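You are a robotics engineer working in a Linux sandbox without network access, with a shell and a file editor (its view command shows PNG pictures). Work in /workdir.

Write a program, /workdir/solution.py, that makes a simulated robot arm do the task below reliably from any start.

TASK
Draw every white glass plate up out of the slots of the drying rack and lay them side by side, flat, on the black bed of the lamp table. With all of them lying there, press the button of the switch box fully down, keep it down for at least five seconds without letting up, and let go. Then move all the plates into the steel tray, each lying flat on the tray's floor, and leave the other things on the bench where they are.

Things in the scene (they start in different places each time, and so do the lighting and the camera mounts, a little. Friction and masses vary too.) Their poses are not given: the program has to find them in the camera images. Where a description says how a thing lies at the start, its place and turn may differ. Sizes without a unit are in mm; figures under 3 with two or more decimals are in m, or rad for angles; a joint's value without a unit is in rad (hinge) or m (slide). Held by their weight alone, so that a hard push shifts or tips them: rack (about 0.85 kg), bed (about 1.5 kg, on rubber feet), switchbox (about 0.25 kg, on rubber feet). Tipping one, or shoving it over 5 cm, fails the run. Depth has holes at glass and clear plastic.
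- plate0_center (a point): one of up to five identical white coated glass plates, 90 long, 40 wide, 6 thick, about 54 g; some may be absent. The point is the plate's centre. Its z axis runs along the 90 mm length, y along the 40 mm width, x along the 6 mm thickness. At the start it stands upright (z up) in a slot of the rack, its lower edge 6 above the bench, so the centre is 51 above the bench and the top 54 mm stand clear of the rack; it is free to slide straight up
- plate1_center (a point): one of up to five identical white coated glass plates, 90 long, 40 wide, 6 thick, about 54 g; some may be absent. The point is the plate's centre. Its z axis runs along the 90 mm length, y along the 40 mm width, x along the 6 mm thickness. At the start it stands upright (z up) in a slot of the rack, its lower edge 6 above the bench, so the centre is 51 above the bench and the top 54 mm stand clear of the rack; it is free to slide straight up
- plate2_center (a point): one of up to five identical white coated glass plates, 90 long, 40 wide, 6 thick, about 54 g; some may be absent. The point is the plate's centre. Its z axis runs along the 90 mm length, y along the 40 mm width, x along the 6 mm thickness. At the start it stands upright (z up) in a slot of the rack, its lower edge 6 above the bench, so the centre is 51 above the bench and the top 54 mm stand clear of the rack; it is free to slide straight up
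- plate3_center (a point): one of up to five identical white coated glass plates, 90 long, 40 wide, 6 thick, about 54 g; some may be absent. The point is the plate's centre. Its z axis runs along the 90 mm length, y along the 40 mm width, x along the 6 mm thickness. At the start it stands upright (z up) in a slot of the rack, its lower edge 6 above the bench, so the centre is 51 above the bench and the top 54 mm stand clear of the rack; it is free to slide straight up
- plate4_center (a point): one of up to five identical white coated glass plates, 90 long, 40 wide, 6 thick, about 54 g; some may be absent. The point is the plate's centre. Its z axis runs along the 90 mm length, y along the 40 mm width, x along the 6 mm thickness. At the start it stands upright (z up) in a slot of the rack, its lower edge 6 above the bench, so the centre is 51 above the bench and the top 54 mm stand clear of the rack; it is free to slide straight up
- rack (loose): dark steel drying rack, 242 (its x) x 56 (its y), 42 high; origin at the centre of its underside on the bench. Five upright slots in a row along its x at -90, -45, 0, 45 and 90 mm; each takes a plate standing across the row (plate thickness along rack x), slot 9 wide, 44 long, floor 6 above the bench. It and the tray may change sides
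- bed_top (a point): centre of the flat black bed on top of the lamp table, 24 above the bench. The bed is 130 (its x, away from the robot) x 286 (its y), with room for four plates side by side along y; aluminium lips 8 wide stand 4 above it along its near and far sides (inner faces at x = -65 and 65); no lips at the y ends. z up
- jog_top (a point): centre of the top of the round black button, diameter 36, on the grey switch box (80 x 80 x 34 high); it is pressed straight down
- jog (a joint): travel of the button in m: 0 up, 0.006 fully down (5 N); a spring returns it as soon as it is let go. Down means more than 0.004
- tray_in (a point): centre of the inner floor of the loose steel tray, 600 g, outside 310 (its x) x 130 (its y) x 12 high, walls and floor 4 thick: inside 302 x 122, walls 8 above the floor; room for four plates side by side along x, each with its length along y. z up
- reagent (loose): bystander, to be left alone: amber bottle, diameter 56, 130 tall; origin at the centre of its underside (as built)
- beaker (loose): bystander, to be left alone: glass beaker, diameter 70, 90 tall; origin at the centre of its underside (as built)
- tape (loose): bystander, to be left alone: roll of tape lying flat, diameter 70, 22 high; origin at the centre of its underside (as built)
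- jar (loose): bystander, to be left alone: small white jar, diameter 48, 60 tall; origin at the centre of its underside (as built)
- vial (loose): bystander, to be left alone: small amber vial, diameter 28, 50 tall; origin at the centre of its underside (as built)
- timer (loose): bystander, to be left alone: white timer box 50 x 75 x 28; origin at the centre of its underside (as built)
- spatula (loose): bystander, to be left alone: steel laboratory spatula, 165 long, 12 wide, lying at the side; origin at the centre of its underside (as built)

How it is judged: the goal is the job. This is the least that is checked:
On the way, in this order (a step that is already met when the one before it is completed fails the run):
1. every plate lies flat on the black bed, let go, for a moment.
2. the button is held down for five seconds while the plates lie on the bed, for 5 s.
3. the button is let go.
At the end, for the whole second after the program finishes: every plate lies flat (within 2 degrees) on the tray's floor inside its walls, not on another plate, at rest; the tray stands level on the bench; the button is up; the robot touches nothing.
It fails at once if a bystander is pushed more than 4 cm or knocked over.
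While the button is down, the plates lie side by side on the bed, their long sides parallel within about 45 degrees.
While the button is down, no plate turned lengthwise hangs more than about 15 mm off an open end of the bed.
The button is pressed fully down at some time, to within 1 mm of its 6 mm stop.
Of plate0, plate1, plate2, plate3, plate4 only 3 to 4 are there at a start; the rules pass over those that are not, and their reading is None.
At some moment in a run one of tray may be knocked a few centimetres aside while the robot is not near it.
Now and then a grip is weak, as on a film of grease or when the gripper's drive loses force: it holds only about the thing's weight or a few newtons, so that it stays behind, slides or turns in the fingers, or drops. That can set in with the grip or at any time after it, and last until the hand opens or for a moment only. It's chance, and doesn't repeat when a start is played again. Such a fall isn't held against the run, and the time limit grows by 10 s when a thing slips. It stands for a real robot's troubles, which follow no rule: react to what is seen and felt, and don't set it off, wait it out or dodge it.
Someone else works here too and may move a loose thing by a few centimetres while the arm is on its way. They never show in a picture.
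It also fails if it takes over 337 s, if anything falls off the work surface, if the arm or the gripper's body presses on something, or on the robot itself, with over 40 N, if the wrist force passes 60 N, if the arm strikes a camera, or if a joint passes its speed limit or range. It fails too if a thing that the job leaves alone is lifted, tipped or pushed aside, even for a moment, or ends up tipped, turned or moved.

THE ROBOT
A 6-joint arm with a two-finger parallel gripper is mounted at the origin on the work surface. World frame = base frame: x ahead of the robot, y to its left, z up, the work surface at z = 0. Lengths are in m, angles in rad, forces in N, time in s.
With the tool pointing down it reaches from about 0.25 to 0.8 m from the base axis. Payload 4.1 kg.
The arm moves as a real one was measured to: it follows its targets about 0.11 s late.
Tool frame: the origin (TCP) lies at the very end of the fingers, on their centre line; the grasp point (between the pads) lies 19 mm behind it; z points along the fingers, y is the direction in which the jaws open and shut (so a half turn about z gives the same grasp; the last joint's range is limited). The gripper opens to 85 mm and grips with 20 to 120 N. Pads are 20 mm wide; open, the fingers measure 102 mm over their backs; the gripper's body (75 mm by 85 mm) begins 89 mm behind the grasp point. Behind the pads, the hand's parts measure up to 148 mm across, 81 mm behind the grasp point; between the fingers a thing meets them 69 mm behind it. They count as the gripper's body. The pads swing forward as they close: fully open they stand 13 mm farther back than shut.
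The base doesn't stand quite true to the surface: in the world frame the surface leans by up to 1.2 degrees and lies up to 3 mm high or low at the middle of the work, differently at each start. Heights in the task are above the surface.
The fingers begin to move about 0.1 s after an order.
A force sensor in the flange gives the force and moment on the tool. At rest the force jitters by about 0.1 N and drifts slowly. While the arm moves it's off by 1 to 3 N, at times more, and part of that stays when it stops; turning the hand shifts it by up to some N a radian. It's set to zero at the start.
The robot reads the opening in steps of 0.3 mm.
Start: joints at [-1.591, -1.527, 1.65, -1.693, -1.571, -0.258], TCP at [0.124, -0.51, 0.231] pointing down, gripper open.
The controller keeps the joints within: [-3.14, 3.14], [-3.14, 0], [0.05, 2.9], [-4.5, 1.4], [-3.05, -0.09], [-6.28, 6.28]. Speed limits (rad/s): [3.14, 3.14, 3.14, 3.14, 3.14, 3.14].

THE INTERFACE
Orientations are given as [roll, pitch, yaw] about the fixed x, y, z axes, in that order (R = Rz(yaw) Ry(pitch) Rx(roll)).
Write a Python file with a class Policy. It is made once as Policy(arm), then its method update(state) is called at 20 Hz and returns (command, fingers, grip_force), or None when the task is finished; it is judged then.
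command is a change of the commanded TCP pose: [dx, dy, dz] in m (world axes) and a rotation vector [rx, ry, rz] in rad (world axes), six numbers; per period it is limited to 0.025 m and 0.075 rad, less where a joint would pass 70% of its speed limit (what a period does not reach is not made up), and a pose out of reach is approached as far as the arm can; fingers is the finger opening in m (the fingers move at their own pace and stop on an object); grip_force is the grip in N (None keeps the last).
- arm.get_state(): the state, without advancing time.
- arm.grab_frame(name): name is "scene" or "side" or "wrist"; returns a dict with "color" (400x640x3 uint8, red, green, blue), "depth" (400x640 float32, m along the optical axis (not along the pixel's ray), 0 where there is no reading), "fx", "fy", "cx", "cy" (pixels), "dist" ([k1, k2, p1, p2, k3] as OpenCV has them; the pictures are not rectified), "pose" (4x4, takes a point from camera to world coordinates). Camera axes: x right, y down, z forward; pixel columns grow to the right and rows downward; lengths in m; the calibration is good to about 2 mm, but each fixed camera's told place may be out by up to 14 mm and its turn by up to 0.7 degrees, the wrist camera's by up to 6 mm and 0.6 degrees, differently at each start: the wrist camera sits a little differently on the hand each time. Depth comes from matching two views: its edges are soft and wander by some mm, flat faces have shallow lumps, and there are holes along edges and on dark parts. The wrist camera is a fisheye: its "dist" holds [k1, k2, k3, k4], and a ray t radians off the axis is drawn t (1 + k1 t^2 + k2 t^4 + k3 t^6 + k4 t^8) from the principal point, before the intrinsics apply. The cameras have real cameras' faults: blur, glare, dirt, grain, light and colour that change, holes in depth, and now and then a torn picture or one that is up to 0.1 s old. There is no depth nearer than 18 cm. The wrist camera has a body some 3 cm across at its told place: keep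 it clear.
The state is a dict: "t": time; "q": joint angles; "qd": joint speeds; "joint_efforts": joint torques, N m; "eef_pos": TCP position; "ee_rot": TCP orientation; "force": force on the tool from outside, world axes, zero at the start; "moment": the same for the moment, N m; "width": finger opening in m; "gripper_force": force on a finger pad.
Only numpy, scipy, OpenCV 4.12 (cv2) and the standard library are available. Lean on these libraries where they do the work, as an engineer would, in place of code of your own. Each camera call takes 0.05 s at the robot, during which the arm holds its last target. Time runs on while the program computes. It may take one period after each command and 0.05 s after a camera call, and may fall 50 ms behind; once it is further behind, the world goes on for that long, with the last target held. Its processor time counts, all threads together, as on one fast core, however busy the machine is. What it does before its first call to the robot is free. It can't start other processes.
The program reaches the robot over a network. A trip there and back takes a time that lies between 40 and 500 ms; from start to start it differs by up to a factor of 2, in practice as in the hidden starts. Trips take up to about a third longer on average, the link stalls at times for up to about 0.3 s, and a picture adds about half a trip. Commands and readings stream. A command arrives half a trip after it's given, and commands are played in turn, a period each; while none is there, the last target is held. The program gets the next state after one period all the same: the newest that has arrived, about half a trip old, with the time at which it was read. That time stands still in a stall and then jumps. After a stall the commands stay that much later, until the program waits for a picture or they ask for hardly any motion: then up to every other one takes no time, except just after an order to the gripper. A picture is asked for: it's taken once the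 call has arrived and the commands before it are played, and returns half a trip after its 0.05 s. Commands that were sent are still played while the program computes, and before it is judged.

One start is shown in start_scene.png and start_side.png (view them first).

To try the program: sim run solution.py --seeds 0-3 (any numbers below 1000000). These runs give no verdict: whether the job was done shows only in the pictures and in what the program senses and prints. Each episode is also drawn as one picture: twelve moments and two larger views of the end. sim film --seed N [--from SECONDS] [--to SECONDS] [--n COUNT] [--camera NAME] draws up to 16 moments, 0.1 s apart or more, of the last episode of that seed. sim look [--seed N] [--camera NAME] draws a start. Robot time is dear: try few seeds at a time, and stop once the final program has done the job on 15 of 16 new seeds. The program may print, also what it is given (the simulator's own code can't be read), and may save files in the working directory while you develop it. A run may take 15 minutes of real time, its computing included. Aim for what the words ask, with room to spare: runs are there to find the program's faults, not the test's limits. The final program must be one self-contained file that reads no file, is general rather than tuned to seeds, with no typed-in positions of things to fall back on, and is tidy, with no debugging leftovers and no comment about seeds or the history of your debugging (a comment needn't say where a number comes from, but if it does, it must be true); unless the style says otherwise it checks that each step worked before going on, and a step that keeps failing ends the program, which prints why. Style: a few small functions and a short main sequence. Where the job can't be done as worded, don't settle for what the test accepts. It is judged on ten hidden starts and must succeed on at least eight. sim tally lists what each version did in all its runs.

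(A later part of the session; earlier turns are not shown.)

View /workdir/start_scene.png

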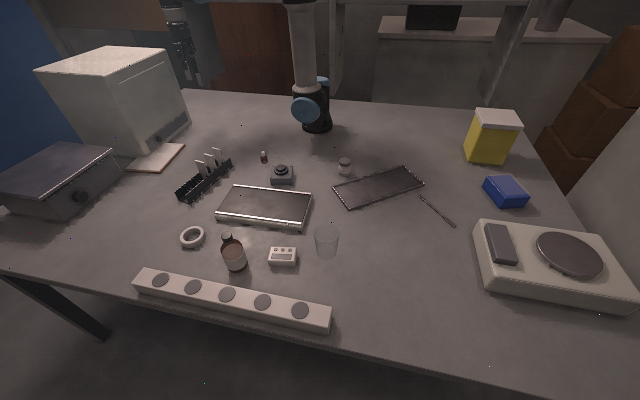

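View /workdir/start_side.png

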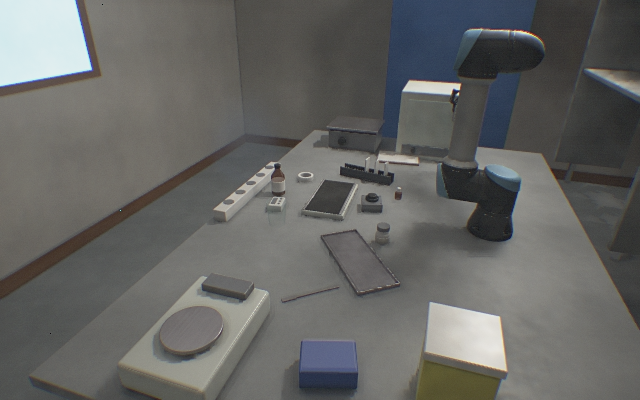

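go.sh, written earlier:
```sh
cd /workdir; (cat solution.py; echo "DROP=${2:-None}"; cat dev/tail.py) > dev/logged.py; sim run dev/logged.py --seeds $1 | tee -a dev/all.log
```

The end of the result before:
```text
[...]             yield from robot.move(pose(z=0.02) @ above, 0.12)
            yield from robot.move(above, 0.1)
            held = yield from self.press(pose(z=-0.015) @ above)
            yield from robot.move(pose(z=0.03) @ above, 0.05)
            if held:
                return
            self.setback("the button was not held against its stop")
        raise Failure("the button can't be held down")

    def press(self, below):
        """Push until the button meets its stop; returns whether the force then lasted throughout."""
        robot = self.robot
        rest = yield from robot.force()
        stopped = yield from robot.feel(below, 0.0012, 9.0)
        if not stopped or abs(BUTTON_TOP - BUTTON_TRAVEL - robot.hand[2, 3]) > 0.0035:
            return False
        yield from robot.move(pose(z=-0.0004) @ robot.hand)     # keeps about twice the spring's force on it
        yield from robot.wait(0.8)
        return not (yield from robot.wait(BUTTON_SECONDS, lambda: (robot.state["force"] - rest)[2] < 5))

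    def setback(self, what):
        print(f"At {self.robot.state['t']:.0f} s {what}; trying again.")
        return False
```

```bash
cd /workdir; cat dev/go.sh; ls -t /tmp/bash_jobs.*/ | head -8; grep -n -i "left alone\|shift\|bystand" dev/all.log | tail -20; tail -150 dev/all.log | cut -c1-220; sim --help; sim tally --help
```

```bash
cd /workdir; python3 -c "
import cv2,numpy as np
ims=[cv2.imread(f'pics/film_38_{s}.png')[675:] for s in range(101,108)]
cv2.imwrite('pics/m1.png',np.vstack(ims[:4]));cv2.imwrite('pics/m2.png',np.vstack(ims[4:]))"
```

```text
cd /workdir; (cat solution.py; echo "DROP=${2:-None}"; cat dev/tail.py) > dev/logged.py; sim run dev/logged.py --seeds $1 | tee -a dev/all.log
7ece3909ef2f
     94.4-103.0 f21 lay 
    103.0-105.2 f22 inspect ['bed'][0.656 0.054 1.615] (656 88 27.5 nz1.000) (658 20 27.5 nz1.000) (653 155 27.3 nz1.000) (661 -48 27.4 nz1.000)
    105.2-109.0 f23 inspect ['rack'][0.47  0.331 2.73 ] 
    112.2-122.5 f24 press True z0.0490
    109.0-123.4 f24 hold_button 
    123.4-127.5 f25 inspect ['bed'][0.656 0.054 1.616] (655 88 27.5 nz1.000) (658 20 27.6 nz1.000) (653 156 27.3 nz1.000) (661 -48 27.6 nz1.000)
    127.5-133.0 f26 pick ok [0.65 0.16 0.02 3.14 0.   0.04] w37.3
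    136.4-138.1 f28 inspect ['tray'][ 0.416 -0.351  2.65 ] 
    133.0-144.0 f29 lay 
    144.0-145.3 f30 inspect ['tray'][ 0.416 -0.351  2.651] (506 -398 6.7 nz1.000)
    145.3-147.7 f31 inspect ['bed'][0.656 0.054 1.614] (655 88 27.5 nz1.000) (658 20 27.6 nz1.000) (661 -48 27.5 nz1.000)
    147.7-153.1 f32 pick ok [0.66 0.02 0.02 3.14 0.   0.02] w37.3
    153.1-160.3 f33 lay 
    160.3-161.6 f34 inspect ['tray'][ 0.417 -0.351  2.65 ] (506 -398 6.7 nz1.000) (321 -300 7.5 nz1.000)
    161.6-167.2 f35 pick ok [ 0.32 -0.3   0.    3.14  0.    0.85] w37.3
    167.2-173.0 f36 lay 
    173.0-174.3 f37 inspect ['tray'][ 0.417 -0.351  2.65 ] (446 -367 7.1 nz1.000) (506 -398 6.7 nz1.000)
    174.3-176.7 f38 inspect ['bed'][0.656 0.054 1.614] (655 88 27.4 nz1.000) (661 -47 27.5 nz1.000)
    176.7-182.1 f39 pick ok [ 0.66 -0.05  0.02  3.14  0.    0.01] w37.3
    182.1-189.0 f40 lay 
    189.0-190.3 f41 inspect ['tray'][ 0.417 -0.351  2.65 ] (445 -367 7.1 nz1.000) (386 -335 7.1 nz1.000) (506 -398 6.7 nz1.000)
    190.3-192.7 f42 inspect ['bed'][0.656 0.054 1.613] (656 88 27.5 nz1.000)
    192.7-198.0 f43 pick ok [0.66 0.09 0.02 3.14 0.   0.03] w37.3
    198.0-205.5 f44 lay 
    205.5-206.8 f45 inspect ['tray'][ 0.417 -0.351  2.65 ] (446 -367 7.1 nz1.000) (506 -398 6.7 nz1.000) (386 -336 7.2 nz1.000) (327 -303 7.5 nz1.000)
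    Done: 4 plates lie in the tray.
    /workdir/data/run_2720225589.pkl real 894
seed 105: ran (173.72 s, 2.97 s of it while the program computed)
  peaks (forces smoothed over 0.04 s; joint_speed as a share of its limit): {'wrist_N': 21.86, 'joint_speed': 0.51}; upsets: ['bed was moved 29 mm at 13.0 s', 'tray knocked at 47.4 s']
  printed:
      0.0-  9.5 f3 survey {'bed': [0.563, 0.081, 1.61], 'tray': [0.488, -0.309, 0.42], 'box': [0.438, -0.139, 1.12], 'rack': [0.393, 0.296, 0.21]}
      9.5- 17.4 f4 touch_bed [-4.9  1.3  1.4]
     17.4- 22.0 f5 inspect ['rack'][0.396 0.297 0.15 ] (484 308 49.9 nz-0.003) (394 296 50.9 nz0.004) (349 290 50.3 nz0.009)
     22.0- 27.9 f6 pick ok [ 0.35  0.29  0.06  3.14  0.79 -3.  ] w36.8
     33.9- 36.3 f8 inspect ['bed'][0.586 0.1   1.601] 
     27.9- 43.2 f9 lay 
     43.2- 45.8 f10 inspect ['bed'][0.586 0.1   1.602] (589 -2 27.4 nz1.000)
     45.8- 50.4 f11 inspect ['rack'][0.399 0.297 0.15 ] (483 308 49.5 nz0.007) (394 296 49.8 nz0.003)
     50.4- 56.4 f12 pick ok [ 0.39  0.29  0.06  3.14  0.79 -3.01] w36.5
     56.4- 66.2 f13 lay 
     66.2- 68.7 f14 inspect ['bed'][0.586 0.1   1.601] (587 66 27.4 nz1.000) (589 -2 27.6 nz1.000)
     68.7- 73.3 f15 inspect ['rack'][0.397 0.296 0.15 ] (483 309 49.8 nz0.005)
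     73.3- 79.2 f16 pick ok [ 0.48  0.31  0.06  3.14  0.79 -3.01] w36.8
     79.2- 88.5 f17 lay 
     88.5- 91.0 f18 inspect ['bed'][0.586 0.1   1.605] (585 133 27.4 nz1.000) (588 66 27.4 nz1.000) (589 -2 27.5 nz1.000)
     91.0- 95.6 f19 inspect ['rack'][0.395 0.296 0.15 ] 
     99.1-109.9 f20 press True z0.0493
     95.6-110.8 f20 hold_button 
    110.8-112.7 f21 inspect ['bed'][0.586 0.1   1.602] (587 67 27.7 nz1.000) (585 135 27.3 nz1.000) (588 -1 27.7 nz1.000)
    112.7-118.8 f22 pick ok [0.59 0.07 0.02 3.14 0.   3.14] w37.3
    122.1-130.0 f24 inspect ['tray'][ 0.448 -0.28   0.381] 
    118.8-136.3 f25 lay 
    136.3-137.7 f26 inspect ['tray'][ 0.448 -0.28   0.382] (355 -318 7.4 nz1.000)
    137.7-140.2 f27 inspect ['bed'][0.586 0.099 1.602] (585 135 27.3 nz1.000) (589 -1 27.6 nz1.000)
    140.2-146.0 f28 pick ok [0.59 0.13 0.02 3.14 0.   3.14] w37.3
    146.0-154.0 f29 lay 
    154.0-155.3 f30 inspect ['tray'][ 0.448 -0.28   0.38 ] (417 -293 7.3 nz1.000) (354 -318 7.5 nz1.000)
    155.3-157.8 f31 inspect ['bed'][0.586 0.099 1.602] (588 -1 27.7 nz1.000)
    157.8-163.6 f32 pick ok [ 0.59 -0.    0.02  3.14  0.    3.12] w37.3
    163.6-170.9 f33 lay 
    170.9-172.2 f34 inspect ['tray'][ 0.448 -0.28   0.38 ] (479 -268 7.0 nz1.000) (417 -293 7.2 nz1.000) (355 -319 7.4 nz1.000)
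    Done: 3 plates lie in the tray.
    /workdir/data/run_2552082750.pkl real 699
seed 106: ran (152.93 s, 2.72 s of it while the program computed)
  peaks (forces smoothed over 0.04 s; joint_speed as a share of its limit): {'wrist_N': 19.38, 'joint_speed': 0.51}; upsets: ['tray knocked at 52.5 s']
  printed:
      0.0-  9.3 f3 survey {'bed': [0.7, -0.017, 1.68], 'tray': [0.46, 0.403, 2.87], 'box': [0.525, -0.002, 0.28], 'rack': [0.47, -0.387, 2.73]}
      9.3- 16.5 f4 touch_bed [-2.   0.2  1.6]
     16.5- 20.6 f5 inspect ['rack'][ 0.466 -0.387  2.73 ] (509 -406 49.7 nz-0.001) (552 -421 50.4 nz0.007) (386 -351 50.7 nz-0.002)
     20.6- 26.1 f6 pick ok [ 0.38 -0.35  0.06  3.14  0.79  2.73] w36.8
     26.1- 35.7 f7 lay 
     35.7- 38.0 f8 inspect ['bed'][ 0.698 -0.016  1.682] (686 84 27.2 nz1.000)
     38.0- 42.0 f9 inspect ['rack'][ 0.468 -0.387  2.73 ] (510 -405 50.4 nz-0.004) (552 -422 50.3 nz0.017)
     42.0- 47.5 f10 pick ok [ 0.51 -0.41  0.06  3.14  0.79  2.73] w36.8
     47.5- 57.0 f11 lay 
     57.0- 59.2 f12 inspect ['bed'][ 0.698 -0.016  1.683] (694 17 27.4 nz1.000) (686 85 27.2 nz1.000)
     59.2- 63.2 f13 inspect ['rack'][ 0.469 -0.388  2.73 ] (551 -423 49.5 nz0.007)
     63.2- 68.7 f14 pick ok [ 0.55 -0.42  0.06  3.14  0.79  2.73] w36.8
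     68.7- 77.8 f15 lay 
     77.8- 79.9 f16 inspect ['bed'][ 0.698 -0.016  1.682] (703 -50 27.3 nz1.000) (694 17 27.3 nz1.000) (686 84 27.1 nz1.000)
     79.9- 84.0 f17 inspect ['rack'][ 0.47  -0.388  2.73 ] 
     87.2- 97.9 f18 press True z0.0492
     84.0- 98.8 f18 hold_button 
     98.8-102.8 f19 inspect ['bed'][ 0.698 -0.016  1.683] (694 17 27.4 nz1.000) (686 84 27.2 nz1.000) (703 -50 27.3 nz1.000)
    102.8-108.3 f20 pick ok [0.69 0.02 0.02 3.14 0.   0.09] w37.3
    111.3-113.0 f22 inspect ['tray'][0.453 0.363 2.882] 
    108.3-118.6 f23 lay 
    118.6-119.9 f24 inspect ['tray'][0.453 0.363 2.882] (355 388 7.0 nz1.000)
    119.9-122.0 f25 inspect ['bed'][ 0.698 -0.016  1.683] (703 -51 27.3 nz1.000) (686 84 27.2 nz1.000)
    122.0-127.4 f26 pick ok [ 0.7  -0.05  0.02  3.14  0.    0.09] w37.3
    127.4-134.5 f27 lay 
    134.5-135.8 f28 inspect ['tray'][0.453 0.363 2.881] (421 372 7.0 nz1.000) (355 388 7.0 nz1.000)
    135.8-137.9 f29 inspect ['bed'][ 0.698 -0.016  1.683] (686 84 27.3 nz1.000)
    137.9-143.4 f30 pick ok [0.69 0.08 0.02 3.14 0.   0.09] w36.2
    143.4-150.3 f31 lay 
    150.3-151.5 f32 inspect ['tray'][0.453 0.363 2.882] (421 370 6.8 nz1.000) (355 388 6.9 nz1.000) (486 354 6.8 nz1.000)
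    Done: 3 plates lie in the tray.
    /workdir/data/run_2509771183.pkl real 594
seed 107: ran (193.19 s, 3.6 s of it while the program computed)
  peaks (forces smoothed over 0.04 s; joint_speed as a share of its limit): {'wrist_N': 18.98, 'joint_speed': 0.53}; upsets: ['tray knocked at 18.9 s']
  printed:
      0.0-  9.4 f3 survey {'bed': [0.672, -0.077, 1.61], 'tray': [0.557, -0.362, 2.31], 'box': [0.462, 0.058, 1.54], 'rack': [0.612, 0.263, 2.8]}
      9.4- 16.7 f4 touch_bed [-1.8  0.2 -0.5]
     16.7- 20.6 f5 inspect ['rack'][0.61  0.263 2.8  ] (617 264 49.7 nz-0.002) (659 249 49.9 nz0.008) (574 276 49.9 nz-0.013) (531 290 50.1 nz0.007)
     20.6- 26.4 f6 pick ok [0.53 0.29 0.06 3.14 0.79 2.81] w37.0
     26.4- 36.0 f7 lay 
     36.0- 38.5 f8 inspect ['bed'][ 0.667 -0.079  1.591] (668 -180 27.2 nz1.000)
     38.5- 42.4 f9 inspect ['rack'][0.612 0.262 2.8  ] (616 263 50.2 nz0.004) (574 276 49.8 nz-0.009) (659 250 49.7 nz0.020)
     42.4- 48.1 f10 pick ok [0.57 0.28 0.06 3.14 0.79 2.81] w36.8
     48.1- 57.8 f11 lay 
     57.8- 60.1 f12 inspect ['bed'][ 0.667 -0.079  1.591] (668 -113 27.5 nz1.000) (668 -180 27.2 nz1.000)
     60.1- 64.0 f13 inspect ['rack'][0.61  0.262 2.8  ] (659 249 50.7 nz0.010) (616 262 49.4 nz-0.006)
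     64.0- 69.7 f14 pick ok [0.61 0.26 0.06 3.14 0.79 2.81] w38.8
     69.7- 79.5 f15 lay 
     79.5- 82.0 f16 inspect ['bed'][ 0.667 -0.079  1.589] (668 -113 27.4 nz1.000) (666 -44 27.2 nz1.000) (668 -181 27.1 nz1.000)
     82.0- 86.0 f17 inspect ['rack'][0.612 0.262 2.8  ] (659 247 49.9 nz0.003)
     86.0- 91.7 f18 pick ok [0.66 0.25 0.06 3.14 0.79 2.81] w36.8
     91.7-100.7 f19 lay 
    100.7-103.1 f20 inspect ['bed'][ 0.667 -0.079  1.591] (666 -45 27.2 nz1.000) (668 -113 27.4 nz1.000) (665 23 27.1 nz1.000) (668 -180 27.3 nz1.000)
    103.1-107.1 f21 inspect ['rack'][0.616 0.261 2.8  ] 
    109.8-120.4 f22 press True z0.0494
    107.1-121.3 f22 hold_button 
    121.3-125.5 f23 inspect ['bed'][ 0.667 -0.079  1.59 ] (665 -44 27.2 nz1.000) (668 -113 27.4 nz1.000) (668 -181 27.2 nz1.000) (665 23 27.2 nz1.000)
    125.5-131.3 f24 pick ok [ 0.67  0.02  0.02  3.14  0.   -0.01] w37.3
    134.3-135.9 f26 inspect ['tray'][ 0.571 -0.39   2.263] 
    131.3-142.3 f27 lay 
    142.3-143.6 f28 inspect ['tray'][ 0.571 -0.39   2.263] (635 -468 6.7 nz1.000)
    143.6-145.6 f29 inspect ['bed'][ 0.667 -0.079  1.59 ] (666 -44 27.2 nz1.000) (668 -113 27.4 nz1.000) (668 -180 27.1 nz1.000)
    145.6-151.3 f30 pick ok [ 0.67 -0.04  0.02  3.14  0.   -0.01] w37.3
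    151.3-158.4 f31 lay 
    158.4-159.8 f32 inspect ['tray'][ 0.571 -0.39   2.264] (592 -416 7.0 nz1.000) (635 -468 6.7 nz1.000)
    159.8-161.8 f33 inspect ['bed'][ 0.667 -0.079  1.59 ] (669 -113 27.3 nz1.000) (668 -180 27.2 nz1.000)
    161.8-167.5 f34 pick ok [ 0.67 -0.11  0.02  3.14  0.   -0.01] w37.3
    167.5-174.3 f35 lay 
    174.3-175.7 f36 inspect ['tray'][ 0.571 -0.39   2.263] (549 -364 7.1 nz1.000) (592 -416 7.1 nz1.000) (635 -468 6.7 nz1.000)
    175.7-177.7 f37 inspect ['bed'][ 0.667 -0.079  1.59 ] (668 -180 27.2 nz1.000)
    177.7-183.5 f38 pick ok [ 0.67 -0.18  0.02  3.14  0.   -0.02] w37.3
    183.5-190.3 f39 lay 
    190.3-191.7 f40 inspect ['tray'][ 0.571 -0.389  2.263] (592 -416 7.0 nz1.000) (549 -364 7.0 nz1.000) (506 -313 7.0 nz1.000) (635 -468 6.8 nz1.000)
    Done: 4 plates lie in the tray.
    /workdir/data/run_2781379588.pkl real 784
seed 100 drawn, picture: /workdir/pics/film_38_100.png
seed 101 drawn, picture: /workdir/pics/film_38_101.png
seed 102 drawn, picture: /workdir/pics/film_38_102.png
seed 103 drawn, picture: /workdir/pics/film_38_103.png
seed 104 drawn, picture: /workdir/pics/film_38_104.png
seed 105 drawn, picture: /workdir/pics/film_38_105.png
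seed 106 drawn, picture: /workdir/pics/film_38_106.png
seed 107 drawn, picture: /workdir/pics/film_38_107.png
8 run
usage: sim [-h] {run,look,film,tally} ...

positional arguments:
  {run,look,film,tally}

options:
  -h, --help            show this help message and exit
usage: sim tally [-h] [program]

positional arguments:
  program

options:
  -h, --help  show this help message and exit
```

```bash
cd /workdir; grep -n -A1 "^seed 10[0-7]:" dev/all.log | cut -c1-400; awk '/^seed 100:/,/^seed 105:/' dev/all.log | cut -c1-200
```

View /workdir/pics/m1.png

View /workdir/pics/m2.png

```text
1059:seed 100: ran (159.44 s, 2.36 s of it while the program computed)
1060-  peaks (forces smoothed over 0.04 s; joint_speed as a share of its limit): {'wrist_N': 21.54, 'joint_speed': 0.57}; upsets: ['tray knocked at 19.3 s']
--
1094:seed 101: ran (159.12 s, 3.49 s of it while the program computed)
1095-  peaks (forces smoothed over 0.04 s; joint_speed as a share of its limit): {'wrist_N': 23.75, 'joint_speed': 0.52}; upsets: ['tray knocked at 32.3 s']
--
1132:seed 102: ran (189.26 s, 4.12 s of it while the program computed)
1133-  peaks (forces smoothed over 0.04 s; joint_speed as a share of its limit): {'wrist_N': 19.57, 'joint_speed': 0.49}; upsets: ['bed was moved 26 mm at 11.5 s', 'tray knocked at 55.2 s']
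--
1175:seed 103: ran (172.12 s, 4.02 s of it while the program computed)
1176-  peaks (forces smoothed over 0.04 s; joint_speed as a share of its limit): {'wrist_N': 17.26, 'joint_speed': 0.51}; upsets: ['bed was moved 18 mm at 11.2 s', 'tray knocked at 35.3 s']
--
1218:seed 104: ran (208.3 s, 3.94 s of it while the program computed)
1219-  peaks (forces smoothed over 0.04 s; joint_speed as a share of its limit): {'wrist_N': 22.35, 'joint_speed': 0.56}; upsets: ['tray knocked at 29.8 s']
--
1267:seed 105: ran (173.72 s, 2.97 s of it while the program computed)
1268-  peaks (forces smoothed over 0.04 s; joint_speed as a share of its limit): {'wrist_N': 21.86, 'joint_speed': 0.51}; upsets: ['bed was moved 29 mm at 13.0 s', 'tray knocked at 47.4 s']
--
1303:seed 106: ran (152.93 s, 2.72 s of it while the program computed)
1304-  peaks (forces smoothed over 0.04 s; joint_speed as a share of its limit): {'wrist_N': 19.38, 'joint_speed': 0.51}; upsets: ['tray knocked at 52.5 s']
--
1338:seed 107: ran (193.19 s, 3.6 s of it while the program computed)
1339-  peaks (forces smoothed over 0.04 s; joint_speed as a share of its limit): {'wrist_N': 18.98, 'joint_speed': 0.53}; upsets: ['tray knocked at 18.9 s']
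seed 100: ran (159.44 s, 2.36 s of it while the program computed)
  peaks (forces smoothed over 0.04 s; joint_speed as a share of its limit): {'wrist_N': 21.54, 'joint_speed': 0.57}; upsets: ['tray knocked at 19.3 s']
  printed:
      0.0-  9.5 f3 survey {'bed': [0.61, -0.073, 1.61], 'tray': [0.52, -0.388, 2.94], 'box': [0.415, 0.097, 0.0], 'rack': [0.465, 0.362, 0.14]}
      9.5- 17.0 f4 touch_bed [ 0.6 -2.9 -1.1]
     17.0- 21.6 f5 inspect ['rack'][0.458 0.362 0.14 ] (509 375 51.1 nz0.013) (465 365 50.5 nz-0.003) (376 351 51.3 nz-0.002)
     21.6- 27.7 f6 pick ok [ 0.37  0.35  0.06  3.14  0.79 -2.98] w36.8
     27.7- 37.8 f7 lay 
     37.8- 39.9 f8 inspect ['bed'][ 0.609 -0.071  1.647] (617 -173 27.2 nz1.000)
     39.9- 44.7 f9 inspect ['rack'][0.456 0.362 0.14 ] (509 374 50.8 nz0.014) (465 366 50.8 nz-0.001)
     44.7- 50.5 f10 pick ok [ 0.46  0.36  0.06  3.14  0.79 -2.99] w36.8
     50.5- 60.4 f11 lay 
     60.4- 62.7 f12 inspect ['bed'][ 0.609 -0.071  1.647] (612 -105 27.4 nz1.000) (617 -173 27.3 nz1.000)
     62.7- 67.4 f13 inspect ['rack'][0.454 0.362 0.14 ] (509 372 50.4 nz0.009)
     67.4- 73.2 f14 pick ok [ 0.51  0.37  0.06  3.14  0.79 -2.99] w36.8
     73.2- 82.5 f15 lay 
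     82.5- 85.1 f16 inspect ['bed'][ 0.609 -0.071  1.647] (612 -105 27.4 nz1.000) (606 -37 27.3 nz1.000) (617 -173 27.3 nz1.000)
     85.1- 89.9 f17 inspect ['rack'][0.447 0.361 0.14 ] 
     92.8-103.5 f18 press True z0.0492
     89.9-104.5 f18 hold_button 
    104.5-106.3 f19 inspect ['bed'][ 0.609 -0.07   1.648] (607 -36 27.3 nz1.000) (612 -104 27.6 nz1.000) (617 -172 27.6 nz1.000)
    106.3-112.1 f20 pick ok [ 0.61 -0.1   0.02  3.14  0.   -3.09] w37.3
    115.0-116.7 f22 inspect ['tray'][ 0.559 -0.38   2.92 ] 
    112.1-122.8 f23 lay 
    122.8-124.2 f24 inspect ['tray'][ 0.559 -0.381  2.923] (657 -402 7.2 nz1.000)
    124.2-126.4 f25 inspect ['bed'][ 0.609 -0.07   1.646] (607 -36 27.4 nz1.000) (617 -171 27.6 nz1.000)
    126.4-132.2 f26 pick ok [ 0.61 -0.04  0.02  3.14  0.   -3.09] w37.3
    132.2-139.5 f27 lay 
    139.5-140.9 f28 inspect ['tray'][ 0.559 -0.381  2.923] (460 -359 7.0 nz1.000) (657 -403 7.2 nz1.000)
    140.9-143.1 f29 inspect ['bed'][ 0.609 -0.07   1.648] (617 -171 27.6 nz1.000)
    143.1-149.3 f30 pick ok [ 0.62 -0.17  0.02  3.14  0.   -3.09] w37.3
    149.3-156.6 f31 lay 
    156.6-158.0 f32 inspect ['tray'][ 0.559 -0.381  2.921] (526 -374 6.8 nz1.000) (657 -403 7.2 nz1.000) (460 -358 7.0 nz1.000)
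    Done: 3 plates lie in the tray.
    /workdir/data/run_1841220696.pkl real 605
seed 101: ran (159.12 s, 3.49 s of it while the program computed)
  peaks (forces smoothed over 0.04 s; joint_speed as a share of its limit): {'wrist_N': 23.75, 'joint_speed': 0.52}; upsets: ['tray knocked at 32.3 s']
  printed:
      0.0-  9.4 f3 survey {'bed': [0.638, 0.088, 1.54], 'tray': [0.423, 0.303, 1.12], 'box': [0.463, -0.092, 0.14], 'rack': [0.508, -0.422, 0.21]}
      9.4- 17.1 f4 touch_bed [ 0.2 -1.9  0.4]
     17.1- 21.0 f5 inspect ['rack'][ 0.508 -0.419  0.21 ] (549 -410 50.6 nz0.006) (461 -428 50.5 nz0.006) (594 -403 48.5 nz-0.007)
     21.0- 26.8 f6 pick ok [ 0.46 -0.43  0.06  3.14  0.79 -2.92] w36.8
     26.8- 36.3 f7 lay 
     36.3- 38.5 f8 inspect ['bed'][0.638 0.084 1.537] (641 185 27.1 nz1.000)
     38.5- 42.6 f9 inspect ['rack'][ 0.497 -0.422  0.21 ] (593 -399 47.3 nz-0.010) (549 -411 50.3 nz0.014)
     42.6- 48.2 f10 pick ok [ 0.55 -0.41  0.06  3.14  0.79 -2.93] w36.8
     48.2- 58.0 f11 lay 
     58.0- 60.3 f12 inspect ['bed'][0.638 0.084 1.538] (639 119 27.3 nz1.000) (641 185 27.1 nz1.000)
     60.3- 64.4 f13 inspect ['rack'][ 0.507 -0.419  0.21 ] (593 -401 50.0 nz0.010)
     64.4- 70.1 f14 pick ok [ 0.59 -0.4   0.06  3.14  0.79 -2.93] w36.8
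     70.1- 79.0 f15 lay 
     79.0- 81.4 f16 inspect ['bed'][0.638 0.084 1.535] (639 119 27.4 nz1.000) (637 50 27.4 nz1.000) (641 185 27.1 nz1.000)
     81.4- 85.6 f17 inspect ['rack'][ 0.497 -0.421  0.21 ] 
     88.7- 99.2 f18 press True z0.0491
     85.6-100.2 f18 hold_button 
    100.2-101.9 f19 inspect ['bed'][0.638 0.085 1.536] (636 52 27.5 nz1.000) (639 121 27.3 nz1.000) (641 186 27.0 nz1.000)
    At 108 s the plate slipped while it was lifted; trying again.
    101.9-107.9 f20 pick FAILED
    107.9-109.1 f21 inspect ['bed'][0.638 0.085 1.536] (639 121 27.3 nz1.000) (636 51 27.4 nz1.000) (641 186 27.0 nz1.000)
    109.1-114.9 f22 pick ok [0.64 0.12 0.02 3.14 0.   3.09] w37.3
    117.4-119.0 f24 inspect ['tray'][0.38  0.322 1.077] 
    114.9-124.9 f25 lay 
    124.9-126.2 f26 inspect ['tray'][0.38  0.322 1.079] (429 412 6.7 nz1.000)
    126.2-128.2 f27 inspect ['bed'][0.638 0.085 1.536] (637 51 27.5 nz1.000) (640 186 27.0 nz1.000)
    128.2-133.9 f28 pick ok [0.64 0.19 0.02 3.14 0.   3.1 ] w37.3
    133.9-140.6 f29 lay 
    140.6-142.0 f30 inspect ['tray'][0.38  0.322 1.078] (428 412 6.7 nz1.000) (333 233 7.1 nz1.000)
    142.0-143.8 f31 inspect ['bed'][0.638 0.085 1.535] (636 51 27.4 nz1.000)
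    143.8-149.5 f32 pick ok [0.64 0.05 0.02 3.14 0.   3.08] w37.3
    149.5-156.3 f33 lay 
    156.3-157.6 f34 inspect ['tray'][0.38  0.322 1.077] (333 232 6.9 nz1.000) (396 351 6.8 nz1.000) (428 412 6.7 nz1.000)
    Done: 3 plates lie in the tray.
    /workdir/data/run_1814049666.pkl real 578
seed 102: ran (189.26 s, 4.12 s of it while the program computed)
  peaks (forces smoothed over 0.04 s; joint_speed as a share of its limit): {'wrist_N': 19.57, 'joint_speed': 0.49}; upsets: ['bed was moved 26 mm at 11.5 s', 'tray knocked at 55.2 s']
  printed:
      0.0-  9.5 f3 survey {'bed': [0.65, -0.058, 1.47], 'tray': [0.47, -0.253, 1.89], 'box': [0.52, 0.117, 2.8], 'rack': [0.595, 0.232, 3.01]}
      9.5- 16.2 f4 touch_bed [ 1.9  4.2 -4.5]
     16.2- 18.1 f5 inspect ['rack'][0.592 0.231 3.01 ] (636 227 50.9 nz0.008) (547 237 50.3 nz0.007) (502 244 50.8 nz0.006)
     18.1- 24.1 f6 pick ok [0.5  0.24 0.06 3.14 0.79 3.01] w37.0
     24.1- 34.0 f7 lay 
     34.0- 36.4 f8 inspect ['bed'][ 0.627 -0.048  1.467] (617 -149 27.2 nz1.000)
     36.4- 40.7 f9 inspect ['rack'][0.594 0.231 3.01 ] (636 226 50.1 nz-0.010) (547 242 50.2 nz0.007)
     40.7- 46.7 f10 pick ok [0.54 0.24 0.06 3.14 0.79 3.01] w36.8
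     46.7- 56.5 f11 lay 
     56.5- 59.0 f12 inspect ['bed'][ 0.627 -0.047  1.471] (623 -83 27.4 nz1.000) (618 -149 27.0 nz1.000)
     59.0- 63.3 f13 inspect ['rack'][0.596 0.23  3.01 ] (636 225 50.7 nz-0.005)
     63.3- 69.2 f14 pick ok [0.63 0.23 0.06 3.14 0.79 3.01] w36.8
     69.2- 79.3 f15 lay 
     79.3- 81.7 f16 inspect ['bed'][ 0.627 -0.047  1.471] (624 -82 27.5 nz1.000) (631 -14 27.4 nz1.000) (617 -149 26.8 nz1.000)
     81.7- 86.1 f17 inspect ['rack'][0.602 0.23  3.01 ] (681 218 51.3 nz0.007)
     86.1- 92.0 f18 pick ok [0.68 0.22 0.06 3.14 0.79 3.01] w36.8
     92.0-101.9 f19 lay 
    101.9-104.3 f20 inspect ['bed'][ 0.627 -0.047  1.471] (623 -82 27.4 nz1.000) (631 -14 27.3 nz1.000) (638 53 27.2 nz1.000) (618 -149 26.7 nz1.000)
    104.3-108.8 f21 inspect ['rack'][0.569 0.235 3.01 ] (637 54 28.0 nz1.000)
    111.5-122.2 f22 press True z0.0498
    108.8-123.1 f22 hold_button 
    123.1-124.7 f23 inspect ['bed'][ 0.627 -0.047  1.47 ] (631 -13 27.4 nz1.000) (624 -81 27.5 nz1.000) (639 54 27.0 nz1.000) (617 -148 27.8 nz1.000)
    124.7-130.5 f24 pick ok [ 0.63 -0.01  0.02  3.14  0.    3.02] w37.3
    133.0-134.7 f26 inspect ['tray'][ 0.485 -0.246  1.882] 
    130.5-140.8 f27 lay 
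    140.8-142.2 f28 inspect ['tray'][ 0.485 -0.246  1.881] (516 -342 7.3 nz1.000)
    142.2-143.7 f29 inspect ['bed'][ 0.627 -0.047  1.469] (624 -81 27.6 nz1.000) (617 -148 27.6 nz1.000) (639 54 27.0 nz1.000)
    143.7-149.5 f30 pick ok [ 0.62 -0.15  0.02  3.14  0.    3.02] w37.3
    149.5-155.9 f31 lay 
    155.9-157.3 f32 inspect ['tray'][ 0.485 -0.246  1.881] (495 -278 6.9 nz1.000) (515 -343 7.9 nz1.000)
    157.3-158.8 f33 inspect ['bed'][ 0.627 -0.047  1.47 ] (623 -81 27.7 nz1.000) (639 55 27.0 nz1.000)
    158.8-164.6 f34 pick ok [ 0.62 -0.08  0.02  3.14  0.    3.02] w37.3
    164.6-171.0 f35 lay 
    171.0-172.3 f36 inspect ['tray'][ 0.485 -0.246  1.88 ] (475 -213 7.1 nz1.000) (495 -278 6.9 nz1.000) (516 -342 7.2 nz1.000)
    172.3-173.9 f37 inspect ['bed'][ 0.627 -0.047  1.469] (639 55 27.0 nz1.000)
    173.9-179.7 f38 pick ok [0.64 0.05 0.02 3.14 0.   3.02] w37.3
    179.7-186.4 f39 lay 
    186.4-187.8 f40 inspect ['tray'][ 0.485 -0.246  1.881] (475 -213 7.1 nz1.000) (495 -278 6.9 nz1.000) (454 -150 6.8 nz1.000) (516 -342 7.4 nz1.000)
    Done: 4 plates lie in the tray.
    /workdir/data/run_1984219064.pkl real 749
seed 103: ran (172.12 s, 4.02 s of it while the program computed)
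  peaks (forces smoothed over 0.04 s; joint_speed as a share of its limit): {'wrist_N': 17.26, 'joint_speed': 0.51}; upsets: ['bed was moved 18 mm at 11.2 s', 'tray knocked at 35.3 s']
  printed:
      0.0-  9.2 f3 survey {'bed': [0.7, -0.052, 1.61], 'tray': [0.565, 0.418, 0.49], 'box': [0.5, -0.122, 1.54], 'rack': [0.43, -0.317, 0.35]}
      9.2- 16.0 f4 touch_bed [-2.9 -1.1 -1.4]
     16.0- 17.9 f5 inspect ['rack'][ 0.437 -0.31   0.35 ] (434 -312 50.0 nz-0.004) (350 -343 49.2 nz-0.007) (476 -296 49.9 nz0.005) (519 -279 50.4 nz0.010)
     17.9- 23.5 f6 pick ok [ 0.52 -0.28  0.06  3.14  0.79  0.37] w37.0
     23.5- 31.8 f7 lay 
     31.8- 34.0 f8 inspect ['bed'][ 0.7   -0.065  1.598] (697 36 27.2 nz1.000)
     34.0- 35.7 f9 inspect ['rack'][ 0.434 -0.312  0.35 ] (435 -313 50.9 nz0.003) (350 -344 49.9 nz0.001) (477 -296 50.6 nz0.004)
     35.7- 41.1 f10 pick ok [ 0.48 -0.29  0.06  3.14  0.79  0.38] w37.0
     41.1- 49.5 f11 lay 
     49.5- 51.7 f12 inspect ['bed'][ 0.7   -0.065  1.597] (700 -31 27.2 nz1.000) (698 37 27.2 nz1.000)
     51.7- 53.3 f13 inspect ['rack'][ 0.438 -0.309  0.35 ] (350 -344 48.7 nz0.004) (434 -311 50.9 nz-0.001)
     53.3- 58.7 f14 pick ok [ 0.44 -0.31  0.06  3.14  0.79  0.37] w37.0
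     58.7- 66.7 f15 lay 
     66.7- 68.9 f16 inspect ['bed'][ 0.7   -0.065  1.598] (701 -100 27.3 nz1.000) (700 -31 27.4 nz1.000) (697 37 27.1 nz1.000)
     68.9- 70.6 f17 inspect ['rack'][ 0.436 -0.311  0.35 ] (350 -343 48.8 nz0.004)
     70.6- 76.0 f18 pick ok [ 0.35 -0.34  0.06  3.14  0.79  0.37] w37.0
     76.0- 83.8 f19 lay 
     83.8- 85.8 f20 inspect ['bed'][ 0.7   -0.065  1.598] (701 -99 27.5 nz1.000) (699 -31 27.3 nz1.000) (704 -167 27.5 nz1.000) (697 36 27.2 nz1.000)
     85.8- 87.5 f21 inspect ['rack'][ 0.439 -0.308  0.35 ] 
     90.1-100.2 f22 press True z0.0495
     87.5-101.1 f22 hold_button 
    101.1-102.4 f23 inspect ['bed'][ 0.7   -0.065  1.598] (701 -100 27.4 nz1.000) (700 -31 27.3 nz1.000) (697 36 27.2 nz1.000) (704 -167 27.4 nz1.000)
    102.4-107.8 f24 pick ok [ 0.7  -0.17  0.02  3.14  0.    0.01] w37.3
    111.2-112.9 f26 inspect ['tray'][0.548 0.481 0.501] 
    107.8-118.9 f27 lay 
    118.9-120.3 f28 inspect ['tray'][0.548 0.481 0.502] (637 531 7.5 nz1.000)
    120.3-123.2 f29 inspect ['bed'][ 0.7   -0.065  1.598] (700 -31 27.3 nz1.000) (701 -99 27.4 nz1.000) (697 36 27.2 nz1.000)
    123.2-128.6 f30 pick ok [ 0.7   0.04  0.02  3.14  0.   -0.  ] w37.3
    128.6-135.8 f31 lay 
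    135.8-137.0 f32 inspect ['tray'][0.548 0.481 0.502] (577 497 7.4 nz1.000) (637 531 7.6 nz1.000)
    137.0-139.9 f33 inspect ['bed'][ 0.7   -0.065  1.598] (701 -99 27.5 nz1.000) (700 -31 27.4 nz1.000)
    139.9-145.2 f34 pick ok [ 0.7  -0.03  0.02  3.14  0.    0.01] w37.3
    145.2-152.5 f35 lay 
    152.5-153.8 f36 inspect ['tray'][0.548 0.481 0.501] (518 465 7.2 nz1.000) (637 531 7.6 nz1.000) (577 498 7.6 nz1.000)
    153.8-156.7 f37 inspect ['bed'][ 0.7   -0.065  1.598] (701 -99 27.4 nz1.000)
    156.7-161.9 f38 pick ok [ 0.7  -0.1   0.02  3.14  0.   -0.01] w37.3
    161.9-169.3 f39 lay 
    169.3-170.6 f40 inspect ['tray'][0.548 0.481 0.502] (518 465 7.3 nz1.000) (578 497 7.4 nz1.000) (637 531 7.6 nz1.000) (458 432 7.2 nz1.000)
    Done: 4 plates lie in the tray.
    /workdir/data/run_1905370429.pkl real 670
seed 104: ran (208.3 s, 3.94 s of it while the program computed)
  peaks (forces smoothed over 0.04 s; joint_speed as a share of its limit): {'wrist_N': 22.35, 'joint_speed': 0.56}; upsets: ['tray knocked at 29.8 s']
  printed:
      0.0-  9.2 f3 survey {'bed': [0.656, 0.056, 1.61], 'tray': [0.476, -0.394, 2.66], 'box': [0.426, -0.054, 2.59], 'rack': [0.471, 0.326, 2.73]}
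      9.2- 16.1 f4 touch_bed [ 1.8 -2.5 -0.6]
     16.1- 19.9 f5 inspect ['rack'][0.479 0.326 2.73 ] (558 292 49.8 nz-0.002) (475 327 51.4 nz0.005) (434 346 50.9 nz0.002) (392 363 50.8 nz0.003)
    At 26 s the plate slipped while it was lifted; trying again.
     19.9- 25.6 f6 pick FAILED
     25.6- 26.8 f7 inspect ['rack'][0.476 0.326 2.73 ] (475 328 50.9 nz0.006) (558 291 49.6 nz0.002) (434 346 50.8 nz0.003) (390 363 50.2 nz-0.007)
     26.8- 32.3 f8 pick ok [0.39 0.36 0.06 3.14 0.79 2.72] w36.0
     32.3- 41.3 f9 lay 
     41.3- 43.5 f10 inspect ['bed'][0.656 0.054 1.615] (661 -47 27.5 nz1.000)
     43.5- 47.3 f11 inspect ['rack'][0.479 0.326 2.73 ] (558 292 50.3 nz0.001) (475 328 51.4 nz0.004) (434 346 51.0 nz-0.001)
     47.3- 52.9 f12 pick ok [0.43 0.35 0.06 3.14 0.79 2.73] w36.8
     52.9- 62.1 f13 lay 
     62.1- 64.4 f14 inspect ['bed'][0.656 0.054 1.615] (658 20 27.5 nz1.000) (661 -48 27.5 nz1.000)
     64.4- 68.2 f15 inspect ['rack'][0.478 0.325 2.73 ] (559 294 50.8 nz0.004) (475 328 51.4 nz0.004)
     68.2- 73.7 f16 pick ok [0.47 0.33 0.06 3.14 0.79 2.74] w36.8
     73.7- 82.9 f17 lay 
     82.9- 85.2 f18 inspect ['bed'][0.656 0.054 1.613] (655 87 27.5 nz1.000) (658 20 27.6 nz1.000) (661 -48 27.6 nz1.000)
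     85.2- 89.0 f19 inspect ['rack'][0.477 0.326 2.73 ] (558 291 50.0 nz-0.005)
     89.0- 94.4 f20 pick ok [0.56 0.29 0.06 3.14 0.79 2.73] w36.8
     94.4-103.0 f21 lay 
    103.0-105.2 f22 inspect ['bed'][0.656 0.054 1.615] (656 88 27.5 nz1.000) (658 20 27.5 nz1.000) (653 155 27.3 nz1.000) (661 -48 27.4 nz1.000)
    105.2-109.0 f23 inspect ['rack'][0.47  0.331 2.73 ] 
    112.2-122.5 f24 press True z0.0490
    109.0-123.4 f24 hold_button 
    123.4-127.5 f25 inspect ['bed'][0.656 0.054 1.616] (655 88 27.5 nz1.000) (658 20 27.6 nz1.000) (653 156 27.3 nz1.000) (661 -48 27.6 nz1.000)
    127.5-133.0 f26 pick ok [0.65 0.16 0.02 3.14 0.   0.04] w37.3
    136.4-138.1 f28 inspect ['tray'][ 0.416 -0.351  2.65 ] 
    133.0-144.0 f29 lay 
    144.0-145.3 f30 inspect ['tray'][ 0.416 -0.351  2.651] (506 -398 6.7 nz1.000)
    145.3-147.7 f31 inspect ['bed'][0.656 0.054 1.614] (655 88 27.5 nz1.000) (658 20 27.6 nz1.000) (661 -48 27.5 nz1.000)
    147.7-153.1 f32 pick ok [0.66 0.02 0.02 3.14 0.   0.02] w37.3
    153.1-160.3 f33 lay 
    160.3-161.6 f34 inspect ['tray'][ 0.417 -0.351  2.65 ] (506 -398 6.7 nz1.000) (321 -300 7.5 nz1.000)
    161.6-167.2 f35 pick ok [ 0.32 -0.3   0.    3.14  0.    0.85] w37.3
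    167.2-173.0 f36 lay 
    173.0-174.3 f37 inspect ['tray'][ 0.417 -0.351  2.65 ] (446 -367 7.1 nz1.000) (506 -398 6.7 nz1.000)
    174.3-176.7 f38 inspect ['bed'][0.656 0.054 1.614] (655 88 27.4 nz1.000) (661 -47 27.5 nz1.000)
    176.7-182.1 f39 pick ok [ 0.66 -0.05  0.02  3.14  0.    0.01] w37.3
    182.1-189.0 f40 lay 
    189.0-190.3 f41 inspect ['tray'][ 0.417 -0.351  2.65 ] (445 -367 7.1 nz1.000) (386 -335 7.1 nz1.000) (506 -398 6.7 nz1.000)
    190.3-192.7 f42 inspect ['bed'][0.656 0.054 1.613] (656 88 27.5 nz1.000)
    192.7-198.0 f43 pick ok [0.66 0.09 0.02 3.14 0.   0.03] w37.3
    198.0-205.5 f44 lay 
    205.5-206.8 f45 inspect ['tray'][ 0.417 -0.351  2.65 ] (446 -367 7.1 nz1.000) (506 -398 6.7 nz1.000) (386 -336 7.2 nz1.000) (327 -303 7.5 nz1.000)
    Done: 4 plates lie in the tray.
    /workdir/data/run_2720225589.pkl real 894
seed 105: ran (173.72 s, 2.97 s of it while the program computed)
```

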